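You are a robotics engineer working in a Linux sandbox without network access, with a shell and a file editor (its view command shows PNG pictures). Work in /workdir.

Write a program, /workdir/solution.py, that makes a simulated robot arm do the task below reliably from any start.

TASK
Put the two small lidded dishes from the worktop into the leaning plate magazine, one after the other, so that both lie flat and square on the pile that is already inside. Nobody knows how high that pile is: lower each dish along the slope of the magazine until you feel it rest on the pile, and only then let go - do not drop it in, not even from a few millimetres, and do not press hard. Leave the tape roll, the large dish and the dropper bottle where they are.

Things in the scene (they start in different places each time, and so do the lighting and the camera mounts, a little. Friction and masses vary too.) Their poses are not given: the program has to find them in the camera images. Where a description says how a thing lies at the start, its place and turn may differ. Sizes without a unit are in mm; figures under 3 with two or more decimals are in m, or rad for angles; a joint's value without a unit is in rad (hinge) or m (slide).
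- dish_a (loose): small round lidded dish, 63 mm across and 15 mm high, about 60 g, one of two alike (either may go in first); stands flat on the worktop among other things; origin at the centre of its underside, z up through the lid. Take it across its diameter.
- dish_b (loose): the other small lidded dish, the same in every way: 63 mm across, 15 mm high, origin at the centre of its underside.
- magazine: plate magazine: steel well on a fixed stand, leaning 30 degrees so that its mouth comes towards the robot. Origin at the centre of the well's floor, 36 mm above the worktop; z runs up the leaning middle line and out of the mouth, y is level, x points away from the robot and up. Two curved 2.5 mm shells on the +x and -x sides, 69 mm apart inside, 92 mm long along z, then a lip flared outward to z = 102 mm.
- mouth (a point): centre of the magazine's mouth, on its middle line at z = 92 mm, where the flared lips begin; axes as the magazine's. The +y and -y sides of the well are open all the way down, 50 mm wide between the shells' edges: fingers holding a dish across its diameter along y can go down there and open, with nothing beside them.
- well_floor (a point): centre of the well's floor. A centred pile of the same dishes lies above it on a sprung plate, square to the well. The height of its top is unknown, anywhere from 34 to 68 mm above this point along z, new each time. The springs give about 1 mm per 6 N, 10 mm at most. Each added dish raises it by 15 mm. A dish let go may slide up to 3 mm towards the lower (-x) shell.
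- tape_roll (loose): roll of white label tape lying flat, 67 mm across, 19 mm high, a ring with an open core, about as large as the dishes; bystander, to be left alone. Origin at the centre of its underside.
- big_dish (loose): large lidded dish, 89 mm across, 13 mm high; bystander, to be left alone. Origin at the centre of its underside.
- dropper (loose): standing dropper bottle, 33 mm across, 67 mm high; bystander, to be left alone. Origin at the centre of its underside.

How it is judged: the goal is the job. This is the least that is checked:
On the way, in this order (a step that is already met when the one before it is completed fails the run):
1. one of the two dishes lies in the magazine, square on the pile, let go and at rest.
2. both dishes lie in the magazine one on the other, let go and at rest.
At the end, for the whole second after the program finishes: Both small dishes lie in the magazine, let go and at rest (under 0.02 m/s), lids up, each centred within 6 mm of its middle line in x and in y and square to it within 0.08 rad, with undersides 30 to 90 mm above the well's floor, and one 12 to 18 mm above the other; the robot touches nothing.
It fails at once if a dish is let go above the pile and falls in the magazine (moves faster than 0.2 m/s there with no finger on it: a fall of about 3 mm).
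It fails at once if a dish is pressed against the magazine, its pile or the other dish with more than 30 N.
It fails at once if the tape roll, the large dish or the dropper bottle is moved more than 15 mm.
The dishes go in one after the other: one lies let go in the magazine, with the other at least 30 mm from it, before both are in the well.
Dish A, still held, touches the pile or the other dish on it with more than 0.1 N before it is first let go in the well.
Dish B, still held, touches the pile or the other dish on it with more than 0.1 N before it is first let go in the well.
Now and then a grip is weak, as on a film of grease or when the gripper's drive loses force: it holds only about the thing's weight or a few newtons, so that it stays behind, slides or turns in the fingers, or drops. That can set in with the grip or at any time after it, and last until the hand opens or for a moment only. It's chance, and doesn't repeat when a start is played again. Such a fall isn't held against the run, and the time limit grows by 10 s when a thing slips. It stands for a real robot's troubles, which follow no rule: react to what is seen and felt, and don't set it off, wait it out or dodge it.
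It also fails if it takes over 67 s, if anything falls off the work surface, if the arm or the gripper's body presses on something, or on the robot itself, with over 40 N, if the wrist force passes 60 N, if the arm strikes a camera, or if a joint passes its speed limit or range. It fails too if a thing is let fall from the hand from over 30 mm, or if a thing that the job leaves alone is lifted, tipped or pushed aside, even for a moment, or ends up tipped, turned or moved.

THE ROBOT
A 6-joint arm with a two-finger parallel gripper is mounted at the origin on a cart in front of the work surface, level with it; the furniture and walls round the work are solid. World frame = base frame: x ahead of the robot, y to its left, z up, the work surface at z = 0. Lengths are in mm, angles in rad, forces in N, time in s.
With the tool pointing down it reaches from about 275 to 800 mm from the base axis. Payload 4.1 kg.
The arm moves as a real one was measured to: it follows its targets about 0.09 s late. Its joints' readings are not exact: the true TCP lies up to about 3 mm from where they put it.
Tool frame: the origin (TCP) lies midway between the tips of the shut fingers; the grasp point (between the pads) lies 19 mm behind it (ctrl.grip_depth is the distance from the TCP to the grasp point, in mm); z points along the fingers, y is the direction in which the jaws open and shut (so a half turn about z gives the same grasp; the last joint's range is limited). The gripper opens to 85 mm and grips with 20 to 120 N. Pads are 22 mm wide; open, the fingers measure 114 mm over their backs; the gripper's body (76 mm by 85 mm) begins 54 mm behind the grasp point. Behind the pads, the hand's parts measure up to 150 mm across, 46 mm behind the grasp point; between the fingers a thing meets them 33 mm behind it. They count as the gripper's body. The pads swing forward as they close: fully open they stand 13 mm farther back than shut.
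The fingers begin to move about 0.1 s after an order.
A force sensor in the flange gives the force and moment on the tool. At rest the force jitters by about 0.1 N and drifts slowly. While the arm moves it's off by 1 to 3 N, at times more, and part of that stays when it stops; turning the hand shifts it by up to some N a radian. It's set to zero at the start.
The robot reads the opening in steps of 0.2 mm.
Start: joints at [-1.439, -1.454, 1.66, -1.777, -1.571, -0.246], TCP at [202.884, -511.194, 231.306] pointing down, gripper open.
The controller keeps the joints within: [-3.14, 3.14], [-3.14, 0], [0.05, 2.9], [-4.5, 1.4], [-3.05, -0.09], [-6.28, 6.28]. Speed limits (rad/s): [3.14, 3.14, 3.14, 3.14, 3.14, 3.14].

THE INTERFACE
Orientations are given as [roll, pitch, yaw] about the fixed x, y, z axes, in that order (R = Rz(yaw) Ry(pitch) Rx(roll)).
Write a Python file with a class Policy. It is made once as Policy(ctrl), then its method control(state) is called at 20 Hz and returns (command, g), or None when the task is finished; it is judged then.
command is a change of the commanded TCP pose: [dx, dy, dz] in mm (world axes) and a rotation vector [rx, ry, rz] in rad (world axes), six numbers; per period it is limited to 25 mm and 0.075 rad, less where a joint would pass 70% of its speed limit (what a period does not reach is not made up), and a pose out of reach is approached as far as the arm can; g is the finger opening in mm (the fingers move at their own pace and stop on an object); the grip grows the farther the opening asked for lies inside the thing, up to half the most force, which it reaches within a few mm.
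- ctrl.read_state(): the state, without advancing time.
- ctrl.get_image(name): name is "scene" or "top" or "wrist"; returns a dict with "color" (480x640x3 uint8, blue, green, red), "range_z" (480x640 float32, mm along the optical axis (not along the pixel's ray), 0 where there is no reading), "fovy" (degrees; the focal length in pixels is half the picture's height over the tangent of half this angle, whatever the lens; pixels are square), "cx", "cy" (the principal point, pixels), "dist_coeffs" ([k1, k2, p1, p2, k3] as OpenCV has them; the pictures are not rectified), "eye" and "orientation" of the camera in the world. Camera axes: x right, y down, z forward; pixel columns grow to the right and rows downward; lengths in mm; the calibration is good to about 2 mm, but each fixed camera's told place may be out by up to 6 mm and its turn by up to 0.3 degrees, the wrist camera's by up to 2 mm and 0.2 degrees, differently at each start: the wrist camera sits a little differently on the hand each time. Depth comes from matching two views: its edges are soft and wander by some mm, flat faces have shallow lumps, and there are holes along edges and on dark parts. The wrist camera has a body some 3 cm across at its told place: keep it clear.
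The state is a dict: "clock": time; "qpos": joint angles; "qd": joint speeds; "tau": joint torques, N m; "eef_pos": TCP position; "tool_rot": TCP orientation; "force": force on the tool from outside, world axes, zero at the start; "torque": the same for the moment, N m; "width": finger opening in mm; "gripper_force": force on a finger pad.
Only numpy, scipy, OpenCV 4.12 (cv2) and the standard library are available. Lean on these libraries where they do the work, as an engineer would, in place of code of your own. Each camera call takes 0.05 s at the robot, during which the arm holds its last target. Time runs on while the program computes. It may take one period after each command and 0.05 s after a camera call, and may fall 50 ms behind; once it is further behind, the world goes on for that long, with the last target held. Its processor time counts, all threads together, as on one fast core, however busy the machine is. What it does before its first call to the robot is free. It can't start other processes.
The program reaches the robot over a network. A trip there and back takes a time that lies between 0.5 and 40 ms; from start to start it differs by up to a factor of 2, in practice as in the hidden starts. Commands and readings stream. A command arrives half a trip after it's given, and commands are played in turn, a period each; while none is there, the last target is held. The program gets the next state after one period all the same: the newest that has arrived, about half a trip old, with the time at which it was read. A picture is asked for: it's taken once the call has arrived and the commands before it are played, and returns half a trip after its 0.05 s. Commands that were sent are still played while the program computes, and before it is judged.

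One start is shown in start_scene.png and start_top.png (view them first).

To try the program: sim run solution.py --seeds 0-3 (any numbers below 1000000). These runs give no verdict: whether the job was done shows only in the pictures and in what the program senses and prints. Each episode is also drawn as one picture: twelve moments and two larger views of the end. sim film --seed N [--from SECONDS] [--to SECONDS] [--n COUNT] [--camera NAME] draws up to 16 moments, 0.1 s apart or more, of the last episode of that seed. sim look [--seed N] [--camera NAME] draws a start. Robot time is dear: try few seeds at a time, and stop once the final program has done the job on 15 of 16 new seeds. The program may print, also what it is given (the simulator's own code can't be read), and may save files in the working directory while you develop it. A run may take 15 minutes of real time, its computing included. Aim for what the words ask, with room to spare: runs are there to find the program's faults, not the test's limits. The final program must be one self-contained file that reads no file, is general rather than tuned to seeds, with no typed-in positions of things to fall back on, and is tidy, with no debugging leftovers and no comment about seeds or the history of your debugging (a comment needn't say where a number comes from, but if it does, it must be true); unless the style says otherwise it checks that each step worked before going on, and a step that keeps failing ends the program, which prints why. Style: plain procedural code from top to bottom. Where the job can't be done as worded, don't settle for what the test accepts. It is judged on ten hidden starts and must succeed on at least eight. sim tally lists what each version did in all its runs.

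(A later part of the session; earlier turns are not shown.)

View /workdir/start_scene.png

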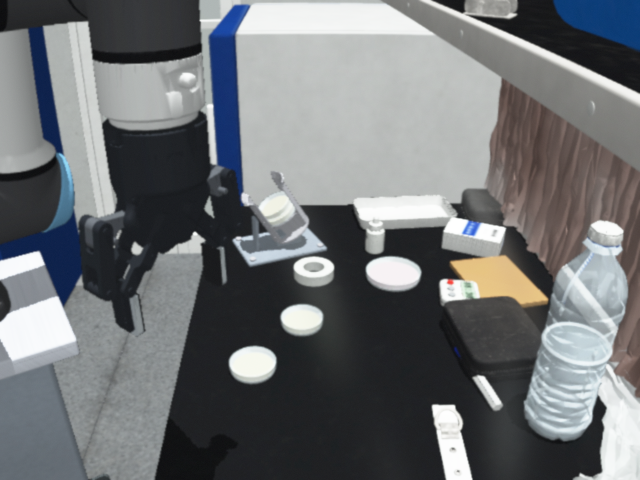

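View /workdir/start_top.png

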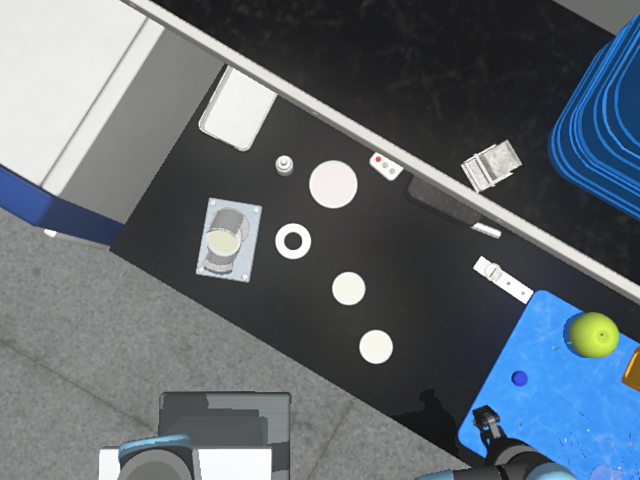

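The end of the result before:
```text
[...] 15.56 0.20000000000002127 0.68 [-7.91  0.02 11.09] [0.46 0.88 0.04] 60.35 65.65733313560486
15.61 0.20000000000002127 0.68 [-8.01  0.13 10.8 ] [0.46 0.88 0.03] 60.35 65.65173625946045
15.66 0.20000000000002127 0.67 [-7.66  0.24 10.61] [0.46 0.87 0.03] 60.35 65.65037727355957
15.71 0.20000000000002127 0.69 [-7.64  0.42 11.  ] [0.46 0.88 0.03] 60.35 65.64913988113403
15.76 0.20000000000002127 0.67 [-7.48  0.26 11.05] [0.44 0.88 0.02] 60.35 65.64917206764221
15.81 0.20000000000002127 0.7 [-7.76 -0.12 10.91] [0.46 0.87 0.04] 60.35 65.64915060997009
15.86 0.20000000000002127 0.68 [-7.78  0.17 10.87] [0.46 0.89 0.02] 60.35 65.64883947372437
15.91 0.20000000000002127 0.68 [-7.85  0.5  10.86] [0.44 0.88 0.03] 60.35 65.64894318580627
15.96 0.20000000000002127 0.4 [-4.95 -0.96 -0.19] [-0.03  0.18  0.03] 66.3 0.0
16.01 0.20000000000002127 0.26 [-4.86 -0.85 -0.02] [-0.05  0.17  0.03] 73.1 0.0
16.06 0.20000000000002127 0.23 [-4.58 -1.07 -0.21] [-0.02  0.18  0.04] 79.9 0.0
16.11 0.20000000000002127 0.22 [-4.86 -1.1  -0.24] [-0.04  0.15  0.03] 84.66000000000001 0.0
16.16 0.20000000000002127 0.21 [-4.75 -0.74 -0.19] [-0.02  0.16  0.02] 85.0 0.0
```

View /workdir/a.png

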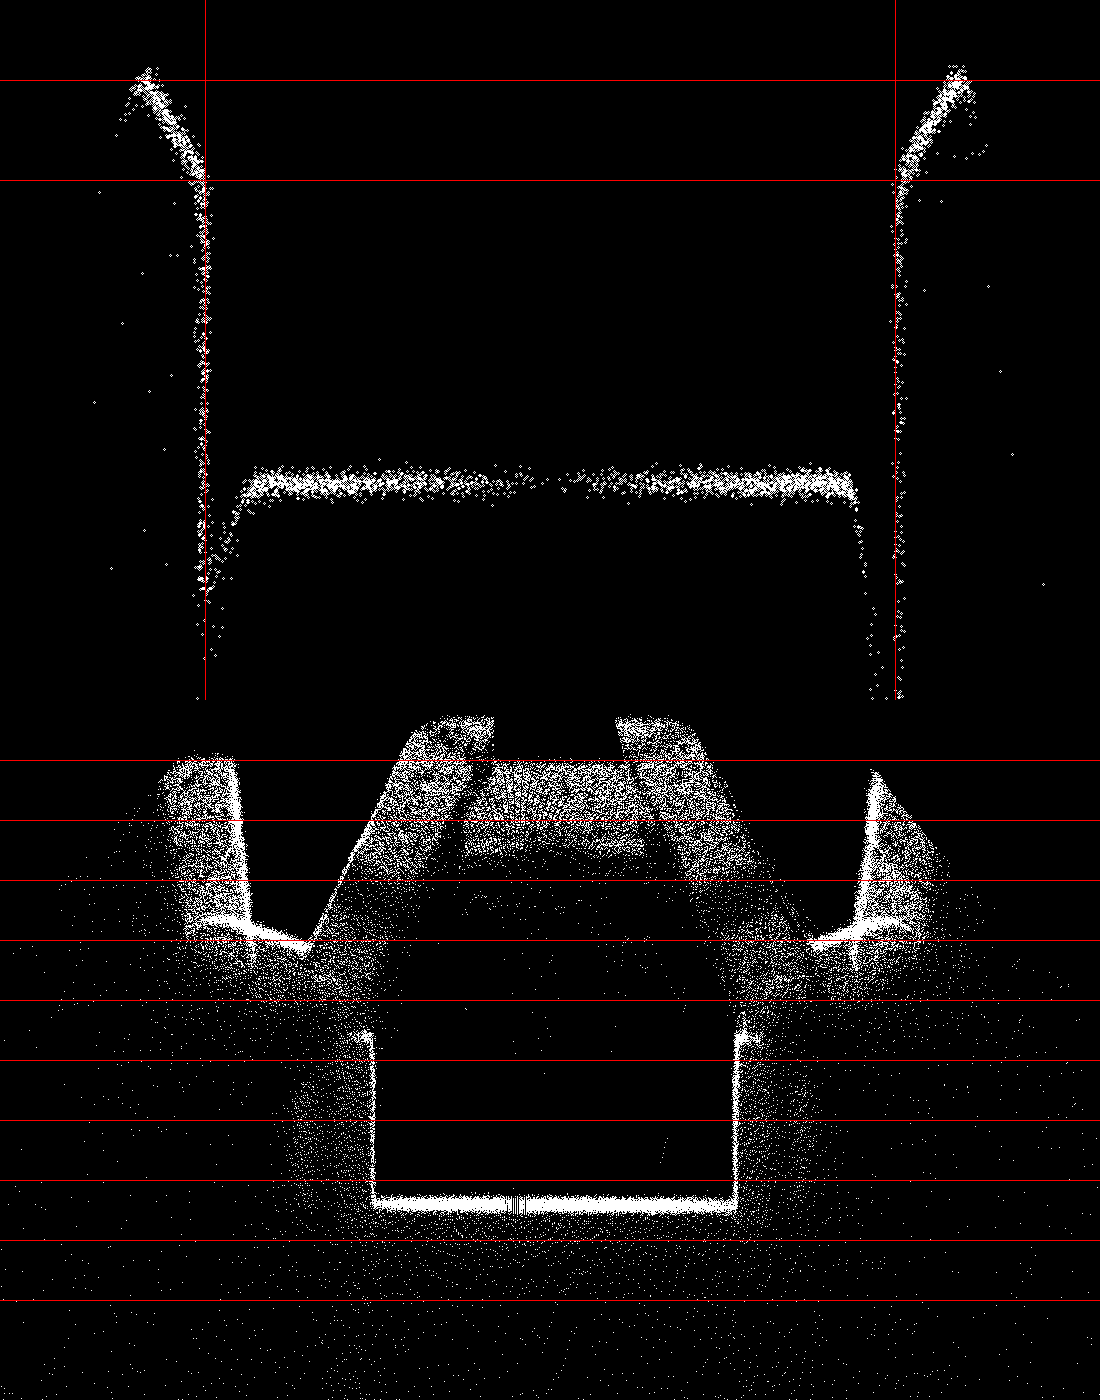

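```bash
cd /workdir; cat > solution.py <<'E'
"""Put two lidded dishes on the pile in a leaning plate magazine.

The top camera gives the rough layout. The wrist camera then measures every lid that
matters (on the worktop, in the hand, on the pile), so that its mounting error cancels.
A dish is lowered along the well until the wrist feels the pile, and only then let go.

Functions that move the arm are generators: they yield one command per period.
Units are mm, rad, N and s. A pose is a pair (position, Rotation).
"""
from types import SimpleNamespace

import cv2
import numpy as np
from scipy import ndimage
from scipy.optimize import least_squares
from scipy.spatial.transform import Rotation

PERIOD = 0.05
UP = np.array([0.0, 0.0, 1.0])
POINT_DOWN = Rotation.from_euler("x", np.pi)

DISHES = 2
DISH_RADIUS = 31.5
DISH_HEIGHT = 15.0
LEAN = np.radians(30)
FLOOR_HEIGHT = 36.0          # the well's floor above the worktop
SHELL_RADIUS = 35.75
SHELL_HALF_ANGLE = 0.78
MOUTH_Z = 92.0
LIP_Z = 102.0
ENTRY = np.array([0.0, 0.0, 122.0])        # TCP before the mouth, magazine frame
VIEWPOINT = np.array([-55.0, 0.0, 135.0])  # TCP with the camera looking down the well

OPEN = 77.0                  # finger openings
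TOUCHING = 64.0
SHUT = 53.0
EMPTY_BELOW = 57.0
LID_DEPTH = 16.0             # a gripped lid lies this far behind the TCP
HOVER = 45.0                 # TCP above a dish's underside before and after a grip

TRAVEL_SPEED = 260.0
TURN_SPEED = 0.9
WELL_SPEED = 40.0
FEEL_SPEED = 5.0
FEEL_FROM = 4.0              # feeling begins this far above the surface as seen
TOUCH_FORCE = 2.0
RUB_FORCE = 7.0
KNOCK_FORCE = 18.0
CLEARANCE = 18.0
MAX_FAILURES = 4

# Boxes round the hand in the tool frame: centre and half sizes.
HAND_BOXES = np.array([
    [0, 0, -28, 11, 54, 22],       # fingers
    [0, 0, -78, 20, 75, 30],       # linkage
    [0, 0, -205, 42, 43, 132],     # body and wrist
    [62, -5, -150, 28, 17, 25],    # camera
], dtype=float)
DISH_BOX = np.array([0, 0, -8, 30, 30, 8], dtype=float)


class StepFailed(Exception):
    """A step did not have its intended result; the text says why."""


# ---------------------------------------------------------------- geometry

def magazine_rotation(yaw):
    return Rotation.from_euler("ZY", [yaw, -LEAN])


def to_world(pose, point):
    return pose[0] + pose[1].apply(point)


def to_local(pose, points):
    return (points - pose[0]) @ pose[1].as_matrix()


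def facing(frame, point):
    """Tool pose at a point of a frame, pointing down the frame's z axis."""
    return to_world(frame, point), frame[1] * POINT_DOWN


def shortest_turn(start, end):
    return Rotation.align_vectors([end], [start])[0]


def angle_between(a, b):
    return np.arccos(np.clip(a @ b, -1, 1))


def trajectory(poses, speed):
    """Poses, one per period, through the given ones with rounded corners and soft ends."""
    first = poses[0][1]
    knots = np.array([np.r_[pos, (rot * first.inv()).as_rotvec()] for pos, rot in poses])
    legs = np.diff(knots, axis=0)
    durations = np.maximum(np.linalg.norm(legs[:, :3], axis=1) / speed,
                           np.linalg.norm(legs[:, 3:], axis=1) / TURN_SPEED)
    times = np.r_[0, np.cumsum(durations + 1e-6)]
    window = np.hanning(11 if speed > 100 else 7)[1:-1]
    margin = (len(window) - 1) * PERIOD
    ticks = np.arange(PERIOD - margin, times[-1] + margin + PERIOD, PERIOD)
    samples = np.transpose([np.convolve(np.interp(ticks, times, k), window / window.sum(), "valid")
                            for k in knots.T])
    return [(s[:3], Rotation.from_rotvec(s[3:]) * first) for s in samples]


def crowding(pose, boxes, obstacles):
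    """Cost of a tool pose: zero when every box keeps CLEARANCE from the obstacle points."""
    points = to_local(pose, obstacles)
    points = points[(np.abs(points[:, :2]).max(axis=1) < 110) & (points[:, 2] < CLEARANCE)]
    if len(points) == 0:
        return 0.0
    beyond = np.abs(points[:, None] - boxes[:, :3]) - boxes[:, 3:]
    distance = np.linalg.norm(np.maximum(beyond, 0), axis=2) + np.minimum(beyond.max(axis=2), 0)
    return np.sum(np.maximum(CLEARANCE - distance.min(axis=0), 0) ** 2)


def choose_hover(dish, magazine, obstacles):
    """Pose above a dish, turned so that the fingers have room to go down beside it."""
    ahead = magazine[1].apply([1, 0, 0])
    turns = np.radians(np.arange(-110, 111, 5))
    rotations = [Rotation.from_euler("z", np.arctan2(ahead[1], ahead[0]) + turn) * POINT_DOWN
                 for turn in turns]
    foot = np.r_[dish[:2], 0]
    costs = [crowding((foot, rot), HAND_BOXES, obstacles) + 10 * abs(turn)
             for rot, turn in zip(rotations, turns)]
    return foot + HOVER * UP, rotations[np.argmin(costs)]


def choose_route(hover, magazine, end, obstacles):
    """Waypoints of a short, clear way from a hover pose to a point before the magazine."""
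    boxes = np.vstack([HAND_BOXES, DISH_BOX])
    side = np.sign(to_local(magazine, hover[0])[1])
    best_cost, best = np.inf, None
    for rise in (0, 40, 80, 120):
        for detour in ([0, 0, 0], [0, 50 * side, 5], [0, 110 * side, 5], [10, 40 * side, 45]):
            route = [hover, (hover[0] + rise * UP, hover[1]),
                     facing(magazine, end + detour), facing(magazine, end)]
            path = trajectory(route, TRAVEL_SPEED)
            cost = 10.0 * len(path)
            if cost < best_cost:
                cost += sum(crowding(pose, boxes, obstacles) for pose in path)
            if cost < best_cost:
                best_cost, best = cost, route
    return best


# ---------------------------------------------------------------- seeing

def look(arm, camera):
    """Take a picture: grey levels, depth and the world point of each pixel (NaN in holes)."""
    image = arm.ctrl.get_image(camera)
    depth = image["range_z"]
    rows, cols = depth.shape
    focal = rows / 2 / np.tan(np.radians(image["fovy"]) / 2)
    if camera not in arm.rays:
        matrix = np.array([[focal, 0, image["cx"]], [0, focal, image["cy"]], [0, 0, 1]])
        pixels = np.dstack(np.meshgrid(np.arange(cols), np.arange(rows))).astype(np.float32)
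        flat = cv2.undistortPoints(pixels.reshape(-1, 1, 2), matrix, np.array(image["dist_coeffs"]))
        arm.rays[camera] = cv2.convertPointsToHomogeneous(flat).reshape(rows, cols, 3)
    placing = np.c_[Rotation.from_euler("xyz", image["orientation"]).as_matrix(), image["eye"]]
    points = cv2.transform(arm.rays[camera] * depth[..., None], placing)
    points[depth == 0] = np.nan
    return SimpleNamespace(grey=cv2.cvtColor(image["color"], cv2.COLOR_BGR2GRAY), depth=depth,
                           points=points, focal=focal, eye=np.array(image["eye"]))


def magazine_misfit(guess, points):
    """Distances of points from the shells and pile of a magazine at (x, y, yaw, pile height)."""
    x, y, z = to_local((np.r_[guess[:2], FLOOR_HEIGHT], magazine_rotation(guess[2])), points).T
    radius = np.hypot(x, y)
    off_shell = np.linalg.norm([
        radius - SHELL_RADIUS - 0.6 * (np.clip(z, MOUTH_Z, LIP_Z) - MOUTH_Z),
        radius * np.maximum(np.arctan2(np.abs(y), np.abs(x)) - SHELL_HALF_ANGLE, 0),
        z - np.clip(z, 0, LIP_Z)], axis=0)
    off_pile = np.abs(np.maximum(radius - DISH_RADIUS, z - guess[3]))
    return np.minimum(off_shell, off_pile)


def find_magazine(view):
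    """Rough magazine pose: the best fit of its shape to a raised patch in the top view."""
    height = view.points[..., 2]
    labels, _ = ndimage.label(ndimage.binary_opening((height > 55) & (height < 160)))
    best_share, best = 0.55, None
    for label in np.flatnonzero(np.bincount(labels.ravel()) > 600)[1:]:
        points = view.points[labels == label][::4].astype(float)
        if not 70 < np.ptp(points[:, :2], axis=0).max() < 170 or points[:, 2].max() < 120:
            continue
        x, y, _ = points.mean(axis=0)
        for yaw in np.arctan2(y, x) + np.array([-0.6, 0, 0.6]):
            fit = least_squares(magazine_misfit, [x + 30 * np.cos(yaw), y + 30 * np.sin(yaw), yaw, 50],
                                args=(points,), loss="soft_l1", f_scale=2,
                                x_scale=[1, 1, 0.03, 1], max_nfev=30)
            share = np.mean(fit.fun < 4)
            if share > best_share:
                best_share, best = share, fit.x
    if best is None:
        raise StepFailed("the magazine is not in the top view")
    return np.r_[best[:2], FLOOR_HEIGHT], magazine_rotation(best[2])


def find_dishes(view, count):
    """Rough lid centres of the best-matching low, bright, filled discs of a dish's size."""
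    radius = view.focal * DISH_RADIUS / (view.eye[2] - DISH_HEIGHT)
    half = int(radius) + 4
    distance = np.hypot(*np.mgrid[-half:half + 1, -half:half + 1])
    match = cv2.matchTemplate(view.grey, np.uint8(distance < radius), cv2.TM_CCOEFF_NORMED)
    peaks = np.argwhere((match > 0.55) & (match == ndimage.maximum_filter(match, 2 * half)))
    dishes = []
    for row, col in sorted(peaks, key=lambda peak: -match[tuple(peak)]):
        patch = np.s_[row:row + 2 * half + 1, col:col + 2 * half + 1]
        inside = distance < radius - 3
        bright = view.grey[patch] > 0.45 * np.median(view.grey[patch][inside])
        points = view.points[patch][inside & (view.depth[patch] > 0)]
        rim = np.abs(distance - radius - 3) < 1
        if bright[inside].all() and bright[rim].mean() < 0.5 and len(points) > 100:
            if 3 < np.median(points[:, 2]) < 40:
                dishes.append(points.mean(axis=0, dtype=float))
    if len(dishes) < count:
        raise StepFailed(f"{count} dishes should be on the worktop, but {len(dishes)} can be seen")
    return dishes[:count]


def find_obstacles(view, tcp):
    """Thinned-out points on all that stands on or above the worktop, less the arm itself."""
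    unbroken = cv2.morphologyEx(view.depth, cv2.MORPH_GRADIENT, np.ones((3, 3))) < 35
    height = view.points[..., 2]
    # Flat things hardly rise above the depth noise, but are bright on the dark worktop.
    points = view.points[unbroken & ((height > 22) | ((view.grey > 120) & (height > -15)))]
    points[:, 2] = np.maximum(points[:, 2], DISH_HEIGHT)
    along_arm = np.clip(points[:, :2] @ tcp[:2] / (tcp[:2] @ tcp[:2]), 0, 1)
    near_arm = np.linalg.norm(points[:, :2] - np.outer(along_arm, tcp[:2]), axis=1) < 200
    points = points[~(near_arm & (points[:, 2] > 160))]
    cells = np.floor(points / 5).astype(np.int64) @ [1, 1 << 12, 1 << 24]
    return points[np.unique(cells, return_index=True)[1]].astype(float)


def obstacles_round(dish, magazine, obstacles):
    """The obstacle points near the way from a dish to the magazine, less the dish itself."""
    to_dish = np.linalg.norm(obstacles[:, :2] - dish[:2], axis=1)
    to_magazine = np.linalg.norm(obstacles[:, :2] - magazine[0][:2], axis=1)
    near = to_dish + to_magazine < np.linalg.norm(dish[:2] - magazine[0][:2]) + 260
    itself = (to_dish < DISH_RADIUS + 6) & (obstacles[:, 2] < 40)
    return obstacles[near & ~itself]


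def measure_lid(view, centre, normal, reach):
    """Centre and normal of the lid within `reach` of a guess along its normal, or None."""
    offsets = view.points - np.float32(centre)
    heights = offsets @ np.float32(normal)
    off_axis_sq = np.einsum("ijk,ijk->ij", offsets, offsets) - heights ** 2
    core = (np.abs(heights) < reach) & (off_axis_sq < 16 ** 2) & (view.grey > 70)
    if core.sum() < 300:
        return None
    near = (np.abs(heights) < reach + 25) & (off_axis_sq < 60 ** 2)
    points = view.points[near].astype(float)
    face = view.points[core & (np.abs(heights - np.median(heights[core])) < 10)].astype(float)
    for tolerance in (3.0, 1.8, 1.8, 1.5):
        if len(face) < 200:
            return None
        centre = face.mean(axis=0)
        axes = np.linalg.eigh(np.cov(face.T))[1]
        local = (points - centre) @ axes
        in_plane = np.abs(local[:, 0]) < tolerance
        face = points[in_plane & (np.hypot(local[:, 1], local[:, 2]) < 26)]

    mask = np.zeros(near.shape, np.uint8)
    mask[near] = in_plane
    mask = cv2.morphologyEx(mask, cv2.MORPH_CLOSE, np.ones((3, 3)))
    mask = cv2.morphologyEx(mask, cv2.MORPH_OPEN, cv2.getStructuringElement(cv2.MORPH_ELLIPSE, (21, 21)))
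    outlines, _ = cv2.findContours(mask, cv2.RETR_EXTERNAL, cv2.CHAIN_APPROX_NONE)
    if not outlines:
        return None
    cols, rows = max(outlines, key=cv2.contourArea)[:, 0].T
    rim = (view.points[rows, cols] - centre) @ axes
    rim = rim[np.abs(rim[:, 0]) < 3, 1:]
    circle = least_squares(lambda c: np.linalg.norm(rim - c[:2], axis=1) - c[2],
                           np.r_[rim.mean(axis=0), DISH_RADIUS], loss="cauchy", f_scale=0.7)
    if not -3.5 < circle.x[2] - DISH_RADIUS < 1.5 or np.median(np.abs(circle.fun)) > 1.5:
        return None
    return SimpleNamespace(centre=centre + axes[:, 1:] @ circle.x[:2],
                           normal=axes[:, 0] * np.sign(axes[:, 0] @ normal))


def measure_pile(arm, magazine):
    """The topmost lid in the magazine, seen from the viewpoint."""
    lid = measure_lid(look(arm, "wrist"), to_world(magazine, 68 * UP), magazine[1].apply(UP), 50)
    if lid is None:
        raise StepFailed("no lid can be made out on top of the pile")
    return lid


def magazine_under(lid):
    """Exact magazine pose from the top lid of its centred, square pile."""
    if abs(angle_between(lid.normal, UP) - LEAN) > 0.05:
        raise StepFailed("the pile does not lean as the magazine should")
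    rotation = magazine_rotation(np.arctan2(-lid.normal[1], -lid.normal[0]))
    axis = rotation.apply(UP)
    return lid.centre - axis * (lid.centre[2] - FLOOR_HEIGHT) / axis[2], rotation


def measure_held(arm):
    """The lid of the dish between the fingers."""
    lid = measure_lid(look(arm, "wrist"), to_world(arm.pose, -LID_DEPTH * UP), arm.pose[1].apply(-UP), 20)
    if lid is None:
        raise StepFailed("no lid can be seen between the fingers")
    return lid


# ---------------------------------------------------------------- moving

def step_to(arm, pose):
    """The command that takes the commanded pose to a nearby one."""
    command = np.r_[pose[0] - arm.pose[0], (pose[1] * arm.pose[1].inv()).as_rotvec()]
    arm.pose = pose
    return command, arm.opening


def shifted(pose, offset):
    return pose[0] + offset, pose[1]


def rest(arm, periods=4):
    """Hold still; returns the force over the last two periods."""
    forces = []
    for _ in range(periods):
        yield step_to(arm, arm.pose)
        forces.append(arm.state["force"])
    return np.mean(forces[-2:], axis=0)


def has_lost_dish(arm):
    return arm.opening == SHUT and arm.state["width"] < EMPTY_BELOW


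def move(arm, poses, speed=TRAVEL_SPEED, force_limit=KNOCK_FORCE):
    """Go through the poses and settle. Stops if the dish is lost, backs off from a knock."""
    free_force = np.array(arm.state["force"])
    path = trajectory([arm.pose] + poses, speed)
    for index, pose in enumerate(path):
        yield step_to(arm, pose)
        if has_lost_dish(arm):
            raise StepFailed("the dish slipped out of the fingers")
        if np.linalg.norm(arm.state["force"] - free_force) > force_limit:
            for earlier in path[:index][::-1][:5]:
                yield step_to(arm, earlier)
            raise StepFailed("the hand met something on its way")
    yield from rest(arm, 3)


def ease_fingers(arm, opening, periods, rise=0.0):
    for value in np.linspace(arm.opening, opening, periods + 1)[1:]:
        arm.opening = float(value)
        yield step_to(arm, shifted(arm.pose, UP * rise / periods))


def pick_up(arm, dish, hover):
    """From the hover pose, grip the dish below and come back up with it."""
    lid = measure_lid(look(arm, "wrist"), dish, UP, 20)
    if lid is None:
        raise StepFailed("there is no small dish under the hand")
    grip = lid.centre - LID_DEPTH * lid.normal, shortest_turn(UP, lid.normal) * hover[1]
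    yield from move(arm, [shifted(grip, 25 * lid.normal), grip], 80, RUB_FORCE)
    yield from ease_fingers(arm, TOUCHING, 4)
    # The pads swing forward as they squeeze: rising keeps them from pressing the dish down.
    yield from ease_fingers(arm, SHUT, 5, rise=1.0)
    yield from rest(arm, 3)
    if not EMPTY_BELOW < arm.state["width"] < TOUCHING + 2:
        raise StepFailed(f"the fingers closed to {arm.state['width']:.1f} mm, not on a dish")
    yield from move(arm, [hover], 100)
    measure_held(arm)


def pose_for_dish(arm, lid, underside, axis):
    """Tool pose that holds the dish square to an axis, with its underside at a point."""
    turn = shortest_turn(lid.normal, axis)
    return underside + DISH_HEIGHT * axis + turn.apply(arm.pose[0] - lid.centre), turn * arm.pose[1]


def feel_down(arm, axis):
    """Creep down an axis until something pushes back; returns that push, taken at rest."""
    free_force = yield from rest(arm, 2)
    for _ in range(round((FEEL_FROM + 3) / (FEEL_SPEED * PERIOD))):
        yield step_to(arm, shifted(arm.pose, -axis * FEEL_SPEED * PERIOD))
        force = arm.state["force"] - free_force
        if has_lost_dish(arm):
            raise StepFailed("the dish slipped out of the fingers")
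        if force @ axis > TOUCH_FORCE or np.linalg.norm(force) > RUB_FORCE:
            break
    return ((yield from rest(arm)) - free_force) @ axis


def lower_onto(arm, seat, axis):
    """Lower the held dish along an axis until it is felt and seen to rest on the seat."""
    lid = measure_held(arm)
    for _ in range(4):
        start = seat + FEEL_FROM * axis
        yield from move(arm, [pose_for_dish(arm, lid, start, axis)], WELL_SPEED, RUB_FORCE)
        lid = measure_held(arm)
        if (np.linalg.norm(np.cross(lid.centre - start, axis)) > 1.5
                or angle_between(lid.normal, axis) > 0.03):
            continue
        depth_before = (lid.centre - arm.pose[0]) @ axis
        push = yield from feel_down(arm, axis)
        lid = measure_held(arm)
        gap = (lid.centre - seat) @ axis - DISH_HEIGHT
        # A weak grip passes on little force: the seat shoves the dish up the fingers instead.
        shoved = (lid.centre - arm.pose[0]) @ axis - depth_before > 1.5
        if gap < 1.0 and angle_between(lid.normal, axis) < 0.05 and (push > 0.6 * TOUCH_FORCE or shoved):
            print(f"the dish rests with {push:.1f} N")
            return
    raise StepFailed("the dish would not come to rest squarely")


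def let_go(arm):
    """Open slowly, so that the springs under the pile do not flick the dish."""
    yield from ease_fingers(arm, TOUCHING + 1, 12)
    yield from ease_fingers(arm, OPEN, 3)
    yield from rest(arm, 3)
    if arm.state["width"] < OPEN - 4:
        raise StepFailed("the fingers did not open")


def put_in(arm, magazine, pile_height):
    """From before the mouth, lay the held dish on the pile and let go."""
    axis = magazine[1].apply(UP)
    lid = measure_held(arm)
    if angle_between(lid.normal, axis) > 0.17 or abs(to_local(arm.pose, lid.centre)[0]) > 8:
        raise StepFailed("the dish has shifted too far in the fingers to go into the well")
    lined_up = pose_for_dish(arm, lid, to_world(magazine, (LIP_Z + 6) * UP), axis)
    yield from move(arm, [lined_up], 80, RUB_FORCE)
    yield from lower_onto(arm, to_world(magazine, pile_height * UP), axis)
    yield from let_go(arm)


def leave_well(arm, magazine):
    """If the hand is in the well, draw it straight out along the middle line."""
    x, y, z = to_local(magazine, arm.pose[0])
    if np.hypot(x, y) < 20 and z < ENTRY[2] - 1:
        yield from move(arm, [(to_world(magazine, [x, y, ENTRY[2]]), arm.pose[1])], 90)


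def clear_hand(arm, magazine, route):
    """After a failed step, put back any dish still held and go to the viewpoint."""
    yield from rest(arm)
    try:
        if arm.opening == SHUT and not has_lost_dish(arm):
            yield from leave_well(arm, magazine)
            yield from move(arm, route[nearest_waypoint(arm, route)::-1])
            view = look(arm, "wrist")
            heights = view.points[..., 2]
            seat = np.r_[route[0][0][:2], np.median(heights[np.abs(heights) < 7])]
            yield from lower_onto(arm, seat, UP)
            yield from let_go(arm)
    except StepFailed:
        if not has_lost_dish(arm):
            raise
    yield from ease_fingers(arm, OPEN, 5)
    yield from leave_well(arm, magazine)
    yield from move(arm, route[nearest_waypoint(arm, route):] + [facing(magazine, VIEWPOINT)])


def nearest_waypoint(arm, route):
    return np.argmin([np.linalg.norm(pos - arm.pose[0]) for pos, _ in route])


# ---------------------------------------------------------------- the job

def load_magazine(arm):
    home = arm.pose
    top = look(arm, "top")
    rough = find_magazine(top)
    dishes = find_dishes(top, DISHES)
    obstacles = find_obstacles(top, home[0])

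    yield from move(arm, [facing(rough, VIEWPOINT + 30 * UP), facing(rough, VIEWPOINT)])
    lid = measure_pile(arm, rough)
    magazine = magazine_under(lid)
    axis = magazine[1].apply(UP)
    top_error = np.r_[(magazine[0] - rough[0])[:2], 0]
    first_height = pile_height = to_local(magazine, lid.centre)[2]
    print(f"the pile looks {pile_height:.1f} mm high")

    loaded = failures = 0
    while loaded < DISHES:
        dishes.sort(key=lambda centre: np.linalg.norm(centre - magazine[0]))
        dish = dishes.pop(0) + top_error
        nearby = obstacles_round(dish, magazine, obstacles + top_error)
        hover = choose_hover(dish, magazine, nearby)
        route = choose_route(hover, magazine, ENTRY, nearby)
        went_well = True
        try:
            yield from move(arm, choose_route(hover, magazine, VIEWPOINT, nearby)[::-1])
            yield from pick_up(arm, dish, hover)
            yield from move(arm, route)
            yield from put_in(arm, magazine, pile_height)
            yield from leave_well(arm, magazine)
            yield from move(arm, [facing(magazine, VIEWPOINT)])
        except StepFailed as failure:
            went_well = False
            failures += 1
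            if failures == MAX_FAILURES:
                raise
            print(f"recovering: {failure}")
            yield from clear_hand(arm, magazine, route)

        lid = measure_pile(arm, magazine)
        x, y, pile_height = to_local(magazine, lid.centre)
        tilt = angle_between(lid.normal, axis)
        loaded = round((pile_height - first_height) / DISH_HEIGHT)
        print(f"{loaded} in: top lid at ({x:.1f}, {y:.1f}, {pile_height:.1f}) mm, tilted {tilt:.3f} rad")
        if tilt > 0.08 or max(abs(x), abs(y)) > 6:
            raise StepFailed("the top dish does not lie square on the pile")

        if loaded < DISHES and not (went_well and len(dishes) == DISHES - loaded):
            above = facing(magazine, VIEWPOINT + 30 * UP)
            yield from move(arm, [above, home])
            top = look(arm, "top")
            dishes = find_dishes(top, DISHES - loaded)
            obstacles = find_obstacles(top, home[0])
            yield from move(arm, [above, facing(magazine, VIEWPOINT)])


def run(arm):
    try:
        yield from load_magazine(arm)
        print("done: both dishes lie on the pile")
    except StepFailed as failure:
        print(f"stopped: {failure}")


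class Policy:
    def __init__(self, ctrl):
        cv2.setNumThreads(1)
        state = ctrl.read_state()
        pose = np.array(state["eef_pos"]), Rotation.from_euler("xyz", state["tool_rot"])
        self.arm = SimpleNamespace(ctrl=ctrl, state=state, pose=pose, opening=OPEN, rays={})
        self.commands = run(self.arm)

    def control(self, state):
        self.arm.state = state
        return next(self.commands, None)
E
cat > tail.py <<'E'

import pickle,builtins
_P=Policy;_mh=measure_held;_A=[]
def print(*a): builtins.print('%.1f'%_A[0].state['clock'],*a)
def measure_held(arm):
    l=_mh(arm);print('  held',to_local(arm.pose,l.centre).round(1),np.degrees(arm.pose[1].inv().apply(l.normal)[:2]).round(1),round(arm.state['width'],1),round(arm.state['gripper_force']));return l
class _C:
    def __init__(s,c): s.c=c;s.im=[]
    def read_state(s): return s.c.read_state()
    def get_image(s,n):
        i=s.c.get_image(n);s.im.append((n,i,_A[0].state));return i
class Policy(_P):
    def __init__(s,c):
        s.c=_C(c);super().__init__(s.c);_A[:]=[s.arm];s.log=[]
    def control(s,st):
        r=super().control(st);s.log.append(dict(st,cmd=s.arm.pose[0],g=s.arm.opening))
        if r is None:
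            f='d/r_%d.pkl'%int(s.c.im[0][1]['eye'][0]*1000);print(f);pickle.dump((s.c.im,s.log),open('/workdir/'+f,'wb'))
        return r
E
cat > t2.py <<'E'
from solution import *
import pickle,glob,time
np.set_printoptions(precision=1,suppress=True)
for f in sorted(glob.glob('d/s_*')):
    d=pickle.load(open(f,'rb'));arm=SimpleNamespace(ctrl=SimpleNamespace(get_image=lambda n:d[n]),rays={})
    t=time.time();v=look(arm,'top');m=find_magazine(v);D=find_dishes(v,2);O=find_obstacles(v,d['state']['eef_pos']);print(m[0],D,len(O),time.time()-t)
    try: print('EXTRA',find_dishes(v,3))
    except StepFailed: pass
    for x in D:
        t=time.time();N=obstacles_round(x,m,O);h=choose_hover(x,m,N);r=choose_route(h,m,ENTRY,N)
        print('  ',len(N),h[1].as_euler('xyz',degrees=True)[2].round(),crowding((h[0]-45*UP,h[1]),HAND_BOXES,N),r[1][0][2],to_local(m,r[2][0]),max(crowding(p,np.vstack([HAND_BOXES,DISH_BOX]),N) for p in trajectory(r,260)),time.time()-t)
E
python3 t2.py
```

```text
[647.9  -3.9  36. ] [array([ 418.9, -397. ,   18.6]), array([ 443.2, -230.3,   18.4])] 30497 0.09592270851135254
   13112 -35.0 0.0 45.0 [  0. -50. 127.] 584.8723146543467 0.590463399887085
   9094 -35.0 0.0 45.0 [  0. -50. 127.] 584.8723146543467 0.3665494918823242
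[593.2 -18.5  36. ] [array([ 482. , -306.5,   12.3]), array([ 432.5, -148.2,   14.9])] 28741 0.08758783340454102
   5202 -40.0 0.0 45.0 [ -0. -50. 127.] 0.0 0.04689645767211914
   2981 -40.0 0.0 45.0 [ -0. -50. 127.] 0.0 0.025896787643432617
[571. -83.  36.] [array([ 512.4, -213.3,   13.1]), array([ 443.3, -344.8,   14.3])] 28014 0.08307194709777832
   2287 -9.0 0.0 45.0 [  0. -50. 127.] 0.03941220393530793 0.03384566307067871
   4098 -9.0 0.0 45.0 [  0. -50. 127.] 0.0 0.03555703163146973
[554.7 -30.9  36. ] [array([ 447.4, -155.8,   17.7]), array([ 546.3, -195.3,   17.6])] 29776 0.0768578052520752
   1505 -41.0 0.0 45.0 [  0. -50. 127.] 7.840757277910709 0.02669835090637207
   2359 -41.0 0.0 45.0 [  -0. -110.  127.] 0.0 0.0569918155670166
[593.1 -35.5  36. ] [array([ 490.2, -419.7,   15.5]), array([ 468.3, -317.4,   15.7])] 29679 0.06975531578063965
   7693 -19.0 0.0 45.0 [  0. -50. 127.] 0.0 0.08271980285644531
   4269 -19.0 0.0 45.0 [  0. -50. 127.] 0.0 0.04041457176208496
[544.5 -29.9  36. ] [array([ 425.7, -432.8,   14.5]), array([ 477. , -243.9,   14.7])] 29919 0.07687902450561523
   5712 -42.0 0.0 45.0 [  0. -50. 127.] 0.0 0.05811595916748047
   2134 -42.0 0.0 45.0 [   0. -110.  127.] 0.0 0.035622596740722656
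```

```bash
cd /workdir; cat > t3.py <<'E'
from solution import *
import pickle
np.set_printoptions(precision=1,suppress=True)
def V(im): return look(SimpleNamespace(ctrl=SimpleNamespace(get_image=lambda n:im),rays={}),'x')
if __name__=='__main__':
  d=pickle.load(open('d/s_429152.pkl','rb'));v=V(d['top']);m=find_magazine(v);q=to_local(m,v.points[v.depth>0])
  for z in range(40,300,40):
    k=(abs(q[:,2]-z)<20)&(abs(q[:,0])<30)&(q[:,1]>50)&(q[:,1]<150);print(z,np.percentile(q[k,1],[0,5,50,95]))
  x,I,L=pickle.load(open('d/ex.pkl','rb'))
  for im,s in (I[0],I[7]):
    v=V(im);q=to_local((s['eef_pos'],Rotation.from_euler('xyz',s['tool_rot'])),v.points[(v.depth>0)&(cv2.morphologyEx(v.depth, cv2.MORPH_GRADIENT, np.ones((3, 3)))<4)])
    print(s['width'],[(z,np.percentile(q[abs(q[:,2]+z)<5,1],[.3,99.7])) for z in (25,40,50,60,70,80,90)])
E
python3 t3.py; cat solution.py tail.py > dbg.py; sim run dbg.py --seeds 0-2
```

```text
40 [72.9 73.8 76.2 78. ]
80 [72.4 74.1 76.1 78. ]
120 [73.5 74.8 77.  78.9]
160 [70.7 71.3 74.6 77.8]
200 [68.5 69.4 71.5 74.4]
240 [67.3 68.4 70.3 73.3]
280 [66.4 67.8 69.9 73.8]
85.0 [(25, array([-53.7,  54.7])), (40, array([-54.2,  55.7])), (50, array([-52.5,  50.2])), (60, array([-68.9,  69.6])), (70, array([-71.8,  71.8])), (80, array([-70.7,  62.7])), (90, array([-64.6,  35.1]))]
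60.35 [(25, array([-42.4,  43.3])), (40, array([-40. ,  42.1])), (50, array([-54.6,  56.2])), (60, array([-60.4,  62.2])), (70, array([-61.8,  63.6])), (80, array([-63.2,  62.4])), (90, array([-63.6,  55.4]))]
seed 0: ran (27.81 s, 0.15 s of it while the program computed)
  peaks (forces smoothed over 0.04 s; joint_speed as a share of its limit): {'wrist_N': 9.05, 'joint_speed': 0.29}
  printed:
    3.2 the pile looks 62.6 mm high
    7.2   held [ 0.1  0.6 -9.8] [-0.1  0.1] 59.3 64
    8.6   held [ 0.1  0.5 -9.8] [-0.   0.1] 59.3 64
    9.2   held [ 0.1  0.5 -9.8] [-0.   0.1] 59.3 64
    10.6   held [-0.3  0.5 -9.8] [0.  0.1] 59.3 64
    11.9   held [ -0.7   0.7 -10. ] [0.  0.2] 59.3 65
    11.9 the dish rests with 3.2 N
    14.6 1 in: top lid at (-3.3, 0.7, 77.7) mm, tilted 0.002 rad
    19.1   held [  0.1   0.5 -15. ] [-0.1 -0.1] 60.4 65
    20.9   held [ -0.    0.6 -14.9] [-0.1 -0. ] 60.4 65
    21.5   held [  0.1   0.6 -14.9] [ 0. -0.] 60.4 65
    22.6   held [ -0.4   0.5 -14.9] [-0.  0.] 60.4 65
    23.9   held [ -0.4   0.4 -15. ] [-0. -0.] 60.4 65
    23.9 the dish rests with 3.3 N
    26.4 2 in: top lid at (-3.9, 0.7, 92.7) mm, tilted 0.001 rad
    26.4 done: both dishes lie on the pile
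    26.4 d/r_452767.pkl
seed 1: ran (28.82 s, 0.12 s of it while the program computed)
  peaks (forces smoothed over 0.04 s; joint_speed as a share of its limit): {'wrist_N': 6.12, 'joint_speed': 0.31}
  printed:
    2.8 the pile looks 45.8 mm high
    6.8   held [  0.4  -1.5 -15. ] [-0. -0.] 60.4 65
    8.2   held [  0.4  -1.6 -15. ] [-0.  0.] 60.4 65
    8.8   held [  0.2  -1.5 -15. ] [-0.  0.] 60.4 65
    10.7   held [ -2.   -1.4 -15. ] [-0.1  0. ] 60.4 65
    11.2   held [ -1.4  -1.3 -15. ] [-0.2 -0.1] 60.4 65
    12.4   held [ -1.5  -1.4 -15.2] [-0.4 -0. ] 60.4 65
    12.4 the dish rests with 3.9 N
    15.3 1 in: top lid at (-4.1, -0.3, 61.0) mm, tilted 0.003 rad
    19.5   held [  0.2  -1.3 -15. ] [-0.2 -0.1] 60.4 65
    21.3   held [  0.2  -1.6 -15. ] [-0.1 -0.1] 60.4 65
    21.9   held [  0.2  -1.5 -15. ] [-0.1 -0.1] 60.4 65
    23.4   held [ -0.6  -1.4 -15. ] [-0.1 -0.1] 60.4 65
    24.7   held [ -1.4  -1.3 -15.1] [-0.2 -0.2] 60.4 65
    24.7 the dish rests with 3.4 N
    27.5 2 in: top lid at (-3.9, -0.1, 76.0) mm, tilted 0.002 rad
    27.5 done: both dishes lie on the pile
    27.5 d/r_452543.pkl
seed 2: ran (29.02 s, 0.17 s of it while the program computed)
  peaks (forces smoothed over 0.04 s; joint_speed as a share of its limit): {'wrist_N': 8.39, 'joint_speed': 0.27}
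  printed:
    3.3 the pile looks 55.1 mm high
    7.3   held [  0.1   0.3 -14.8] [-0.1  0. ] 60.4 65
    8.8   held [  0.    0.2 -14.7] [0. 0.] 60.4 65
    9.4   held [  0.    0.3 -14.7] [0.  0.1] 60.4 65
    11.1   held [ -1.4   0.4 -14.7] [-0.1  0.1] 60.4 65
    12.4   held [ -2.4   0.3 -14.9] [-0.1  0.1] 60.4 65
    12.4 the dish rests with 3.7 N
    15.2 1 in: top lid at (-3.7, 0.3, 70.1) mm, tilted 0.000 rad
    19.8   held [  0.    0.2 -14.9] [-0.1  0.1] 60.4 65
    21.8   held [  0.    0.2 -14.8] [-0.1  0.1] 60.4 65
    22.4   held [ -0.    0.2 -14.8] [-0.1  0.1] 60.4 65
    23.7   held [ -0.5   0.3 -14.8] [-0.1  0. ] 60.4 65
    25.0   held [ -0.3   0.1 -15. ] [-0.2  0. ] 60.4 65
    25.0 the dish rests with 3.0 N
    27.7 2 in: top lid at (-3.8, 0.2, 85.1) mm, tilted 0.002 rad
    27.7 done: both dishes lie on the pile
    27.7 d/r_438815.pkl
seed 0 drawn, picture: /workdir/pics/film_10_0.png
seed 1 drawn, picture: /workdir/pics/film_10_1.png
seed 2 drawn, picture: /workdir/pics/film_10_2.png
3 run
```

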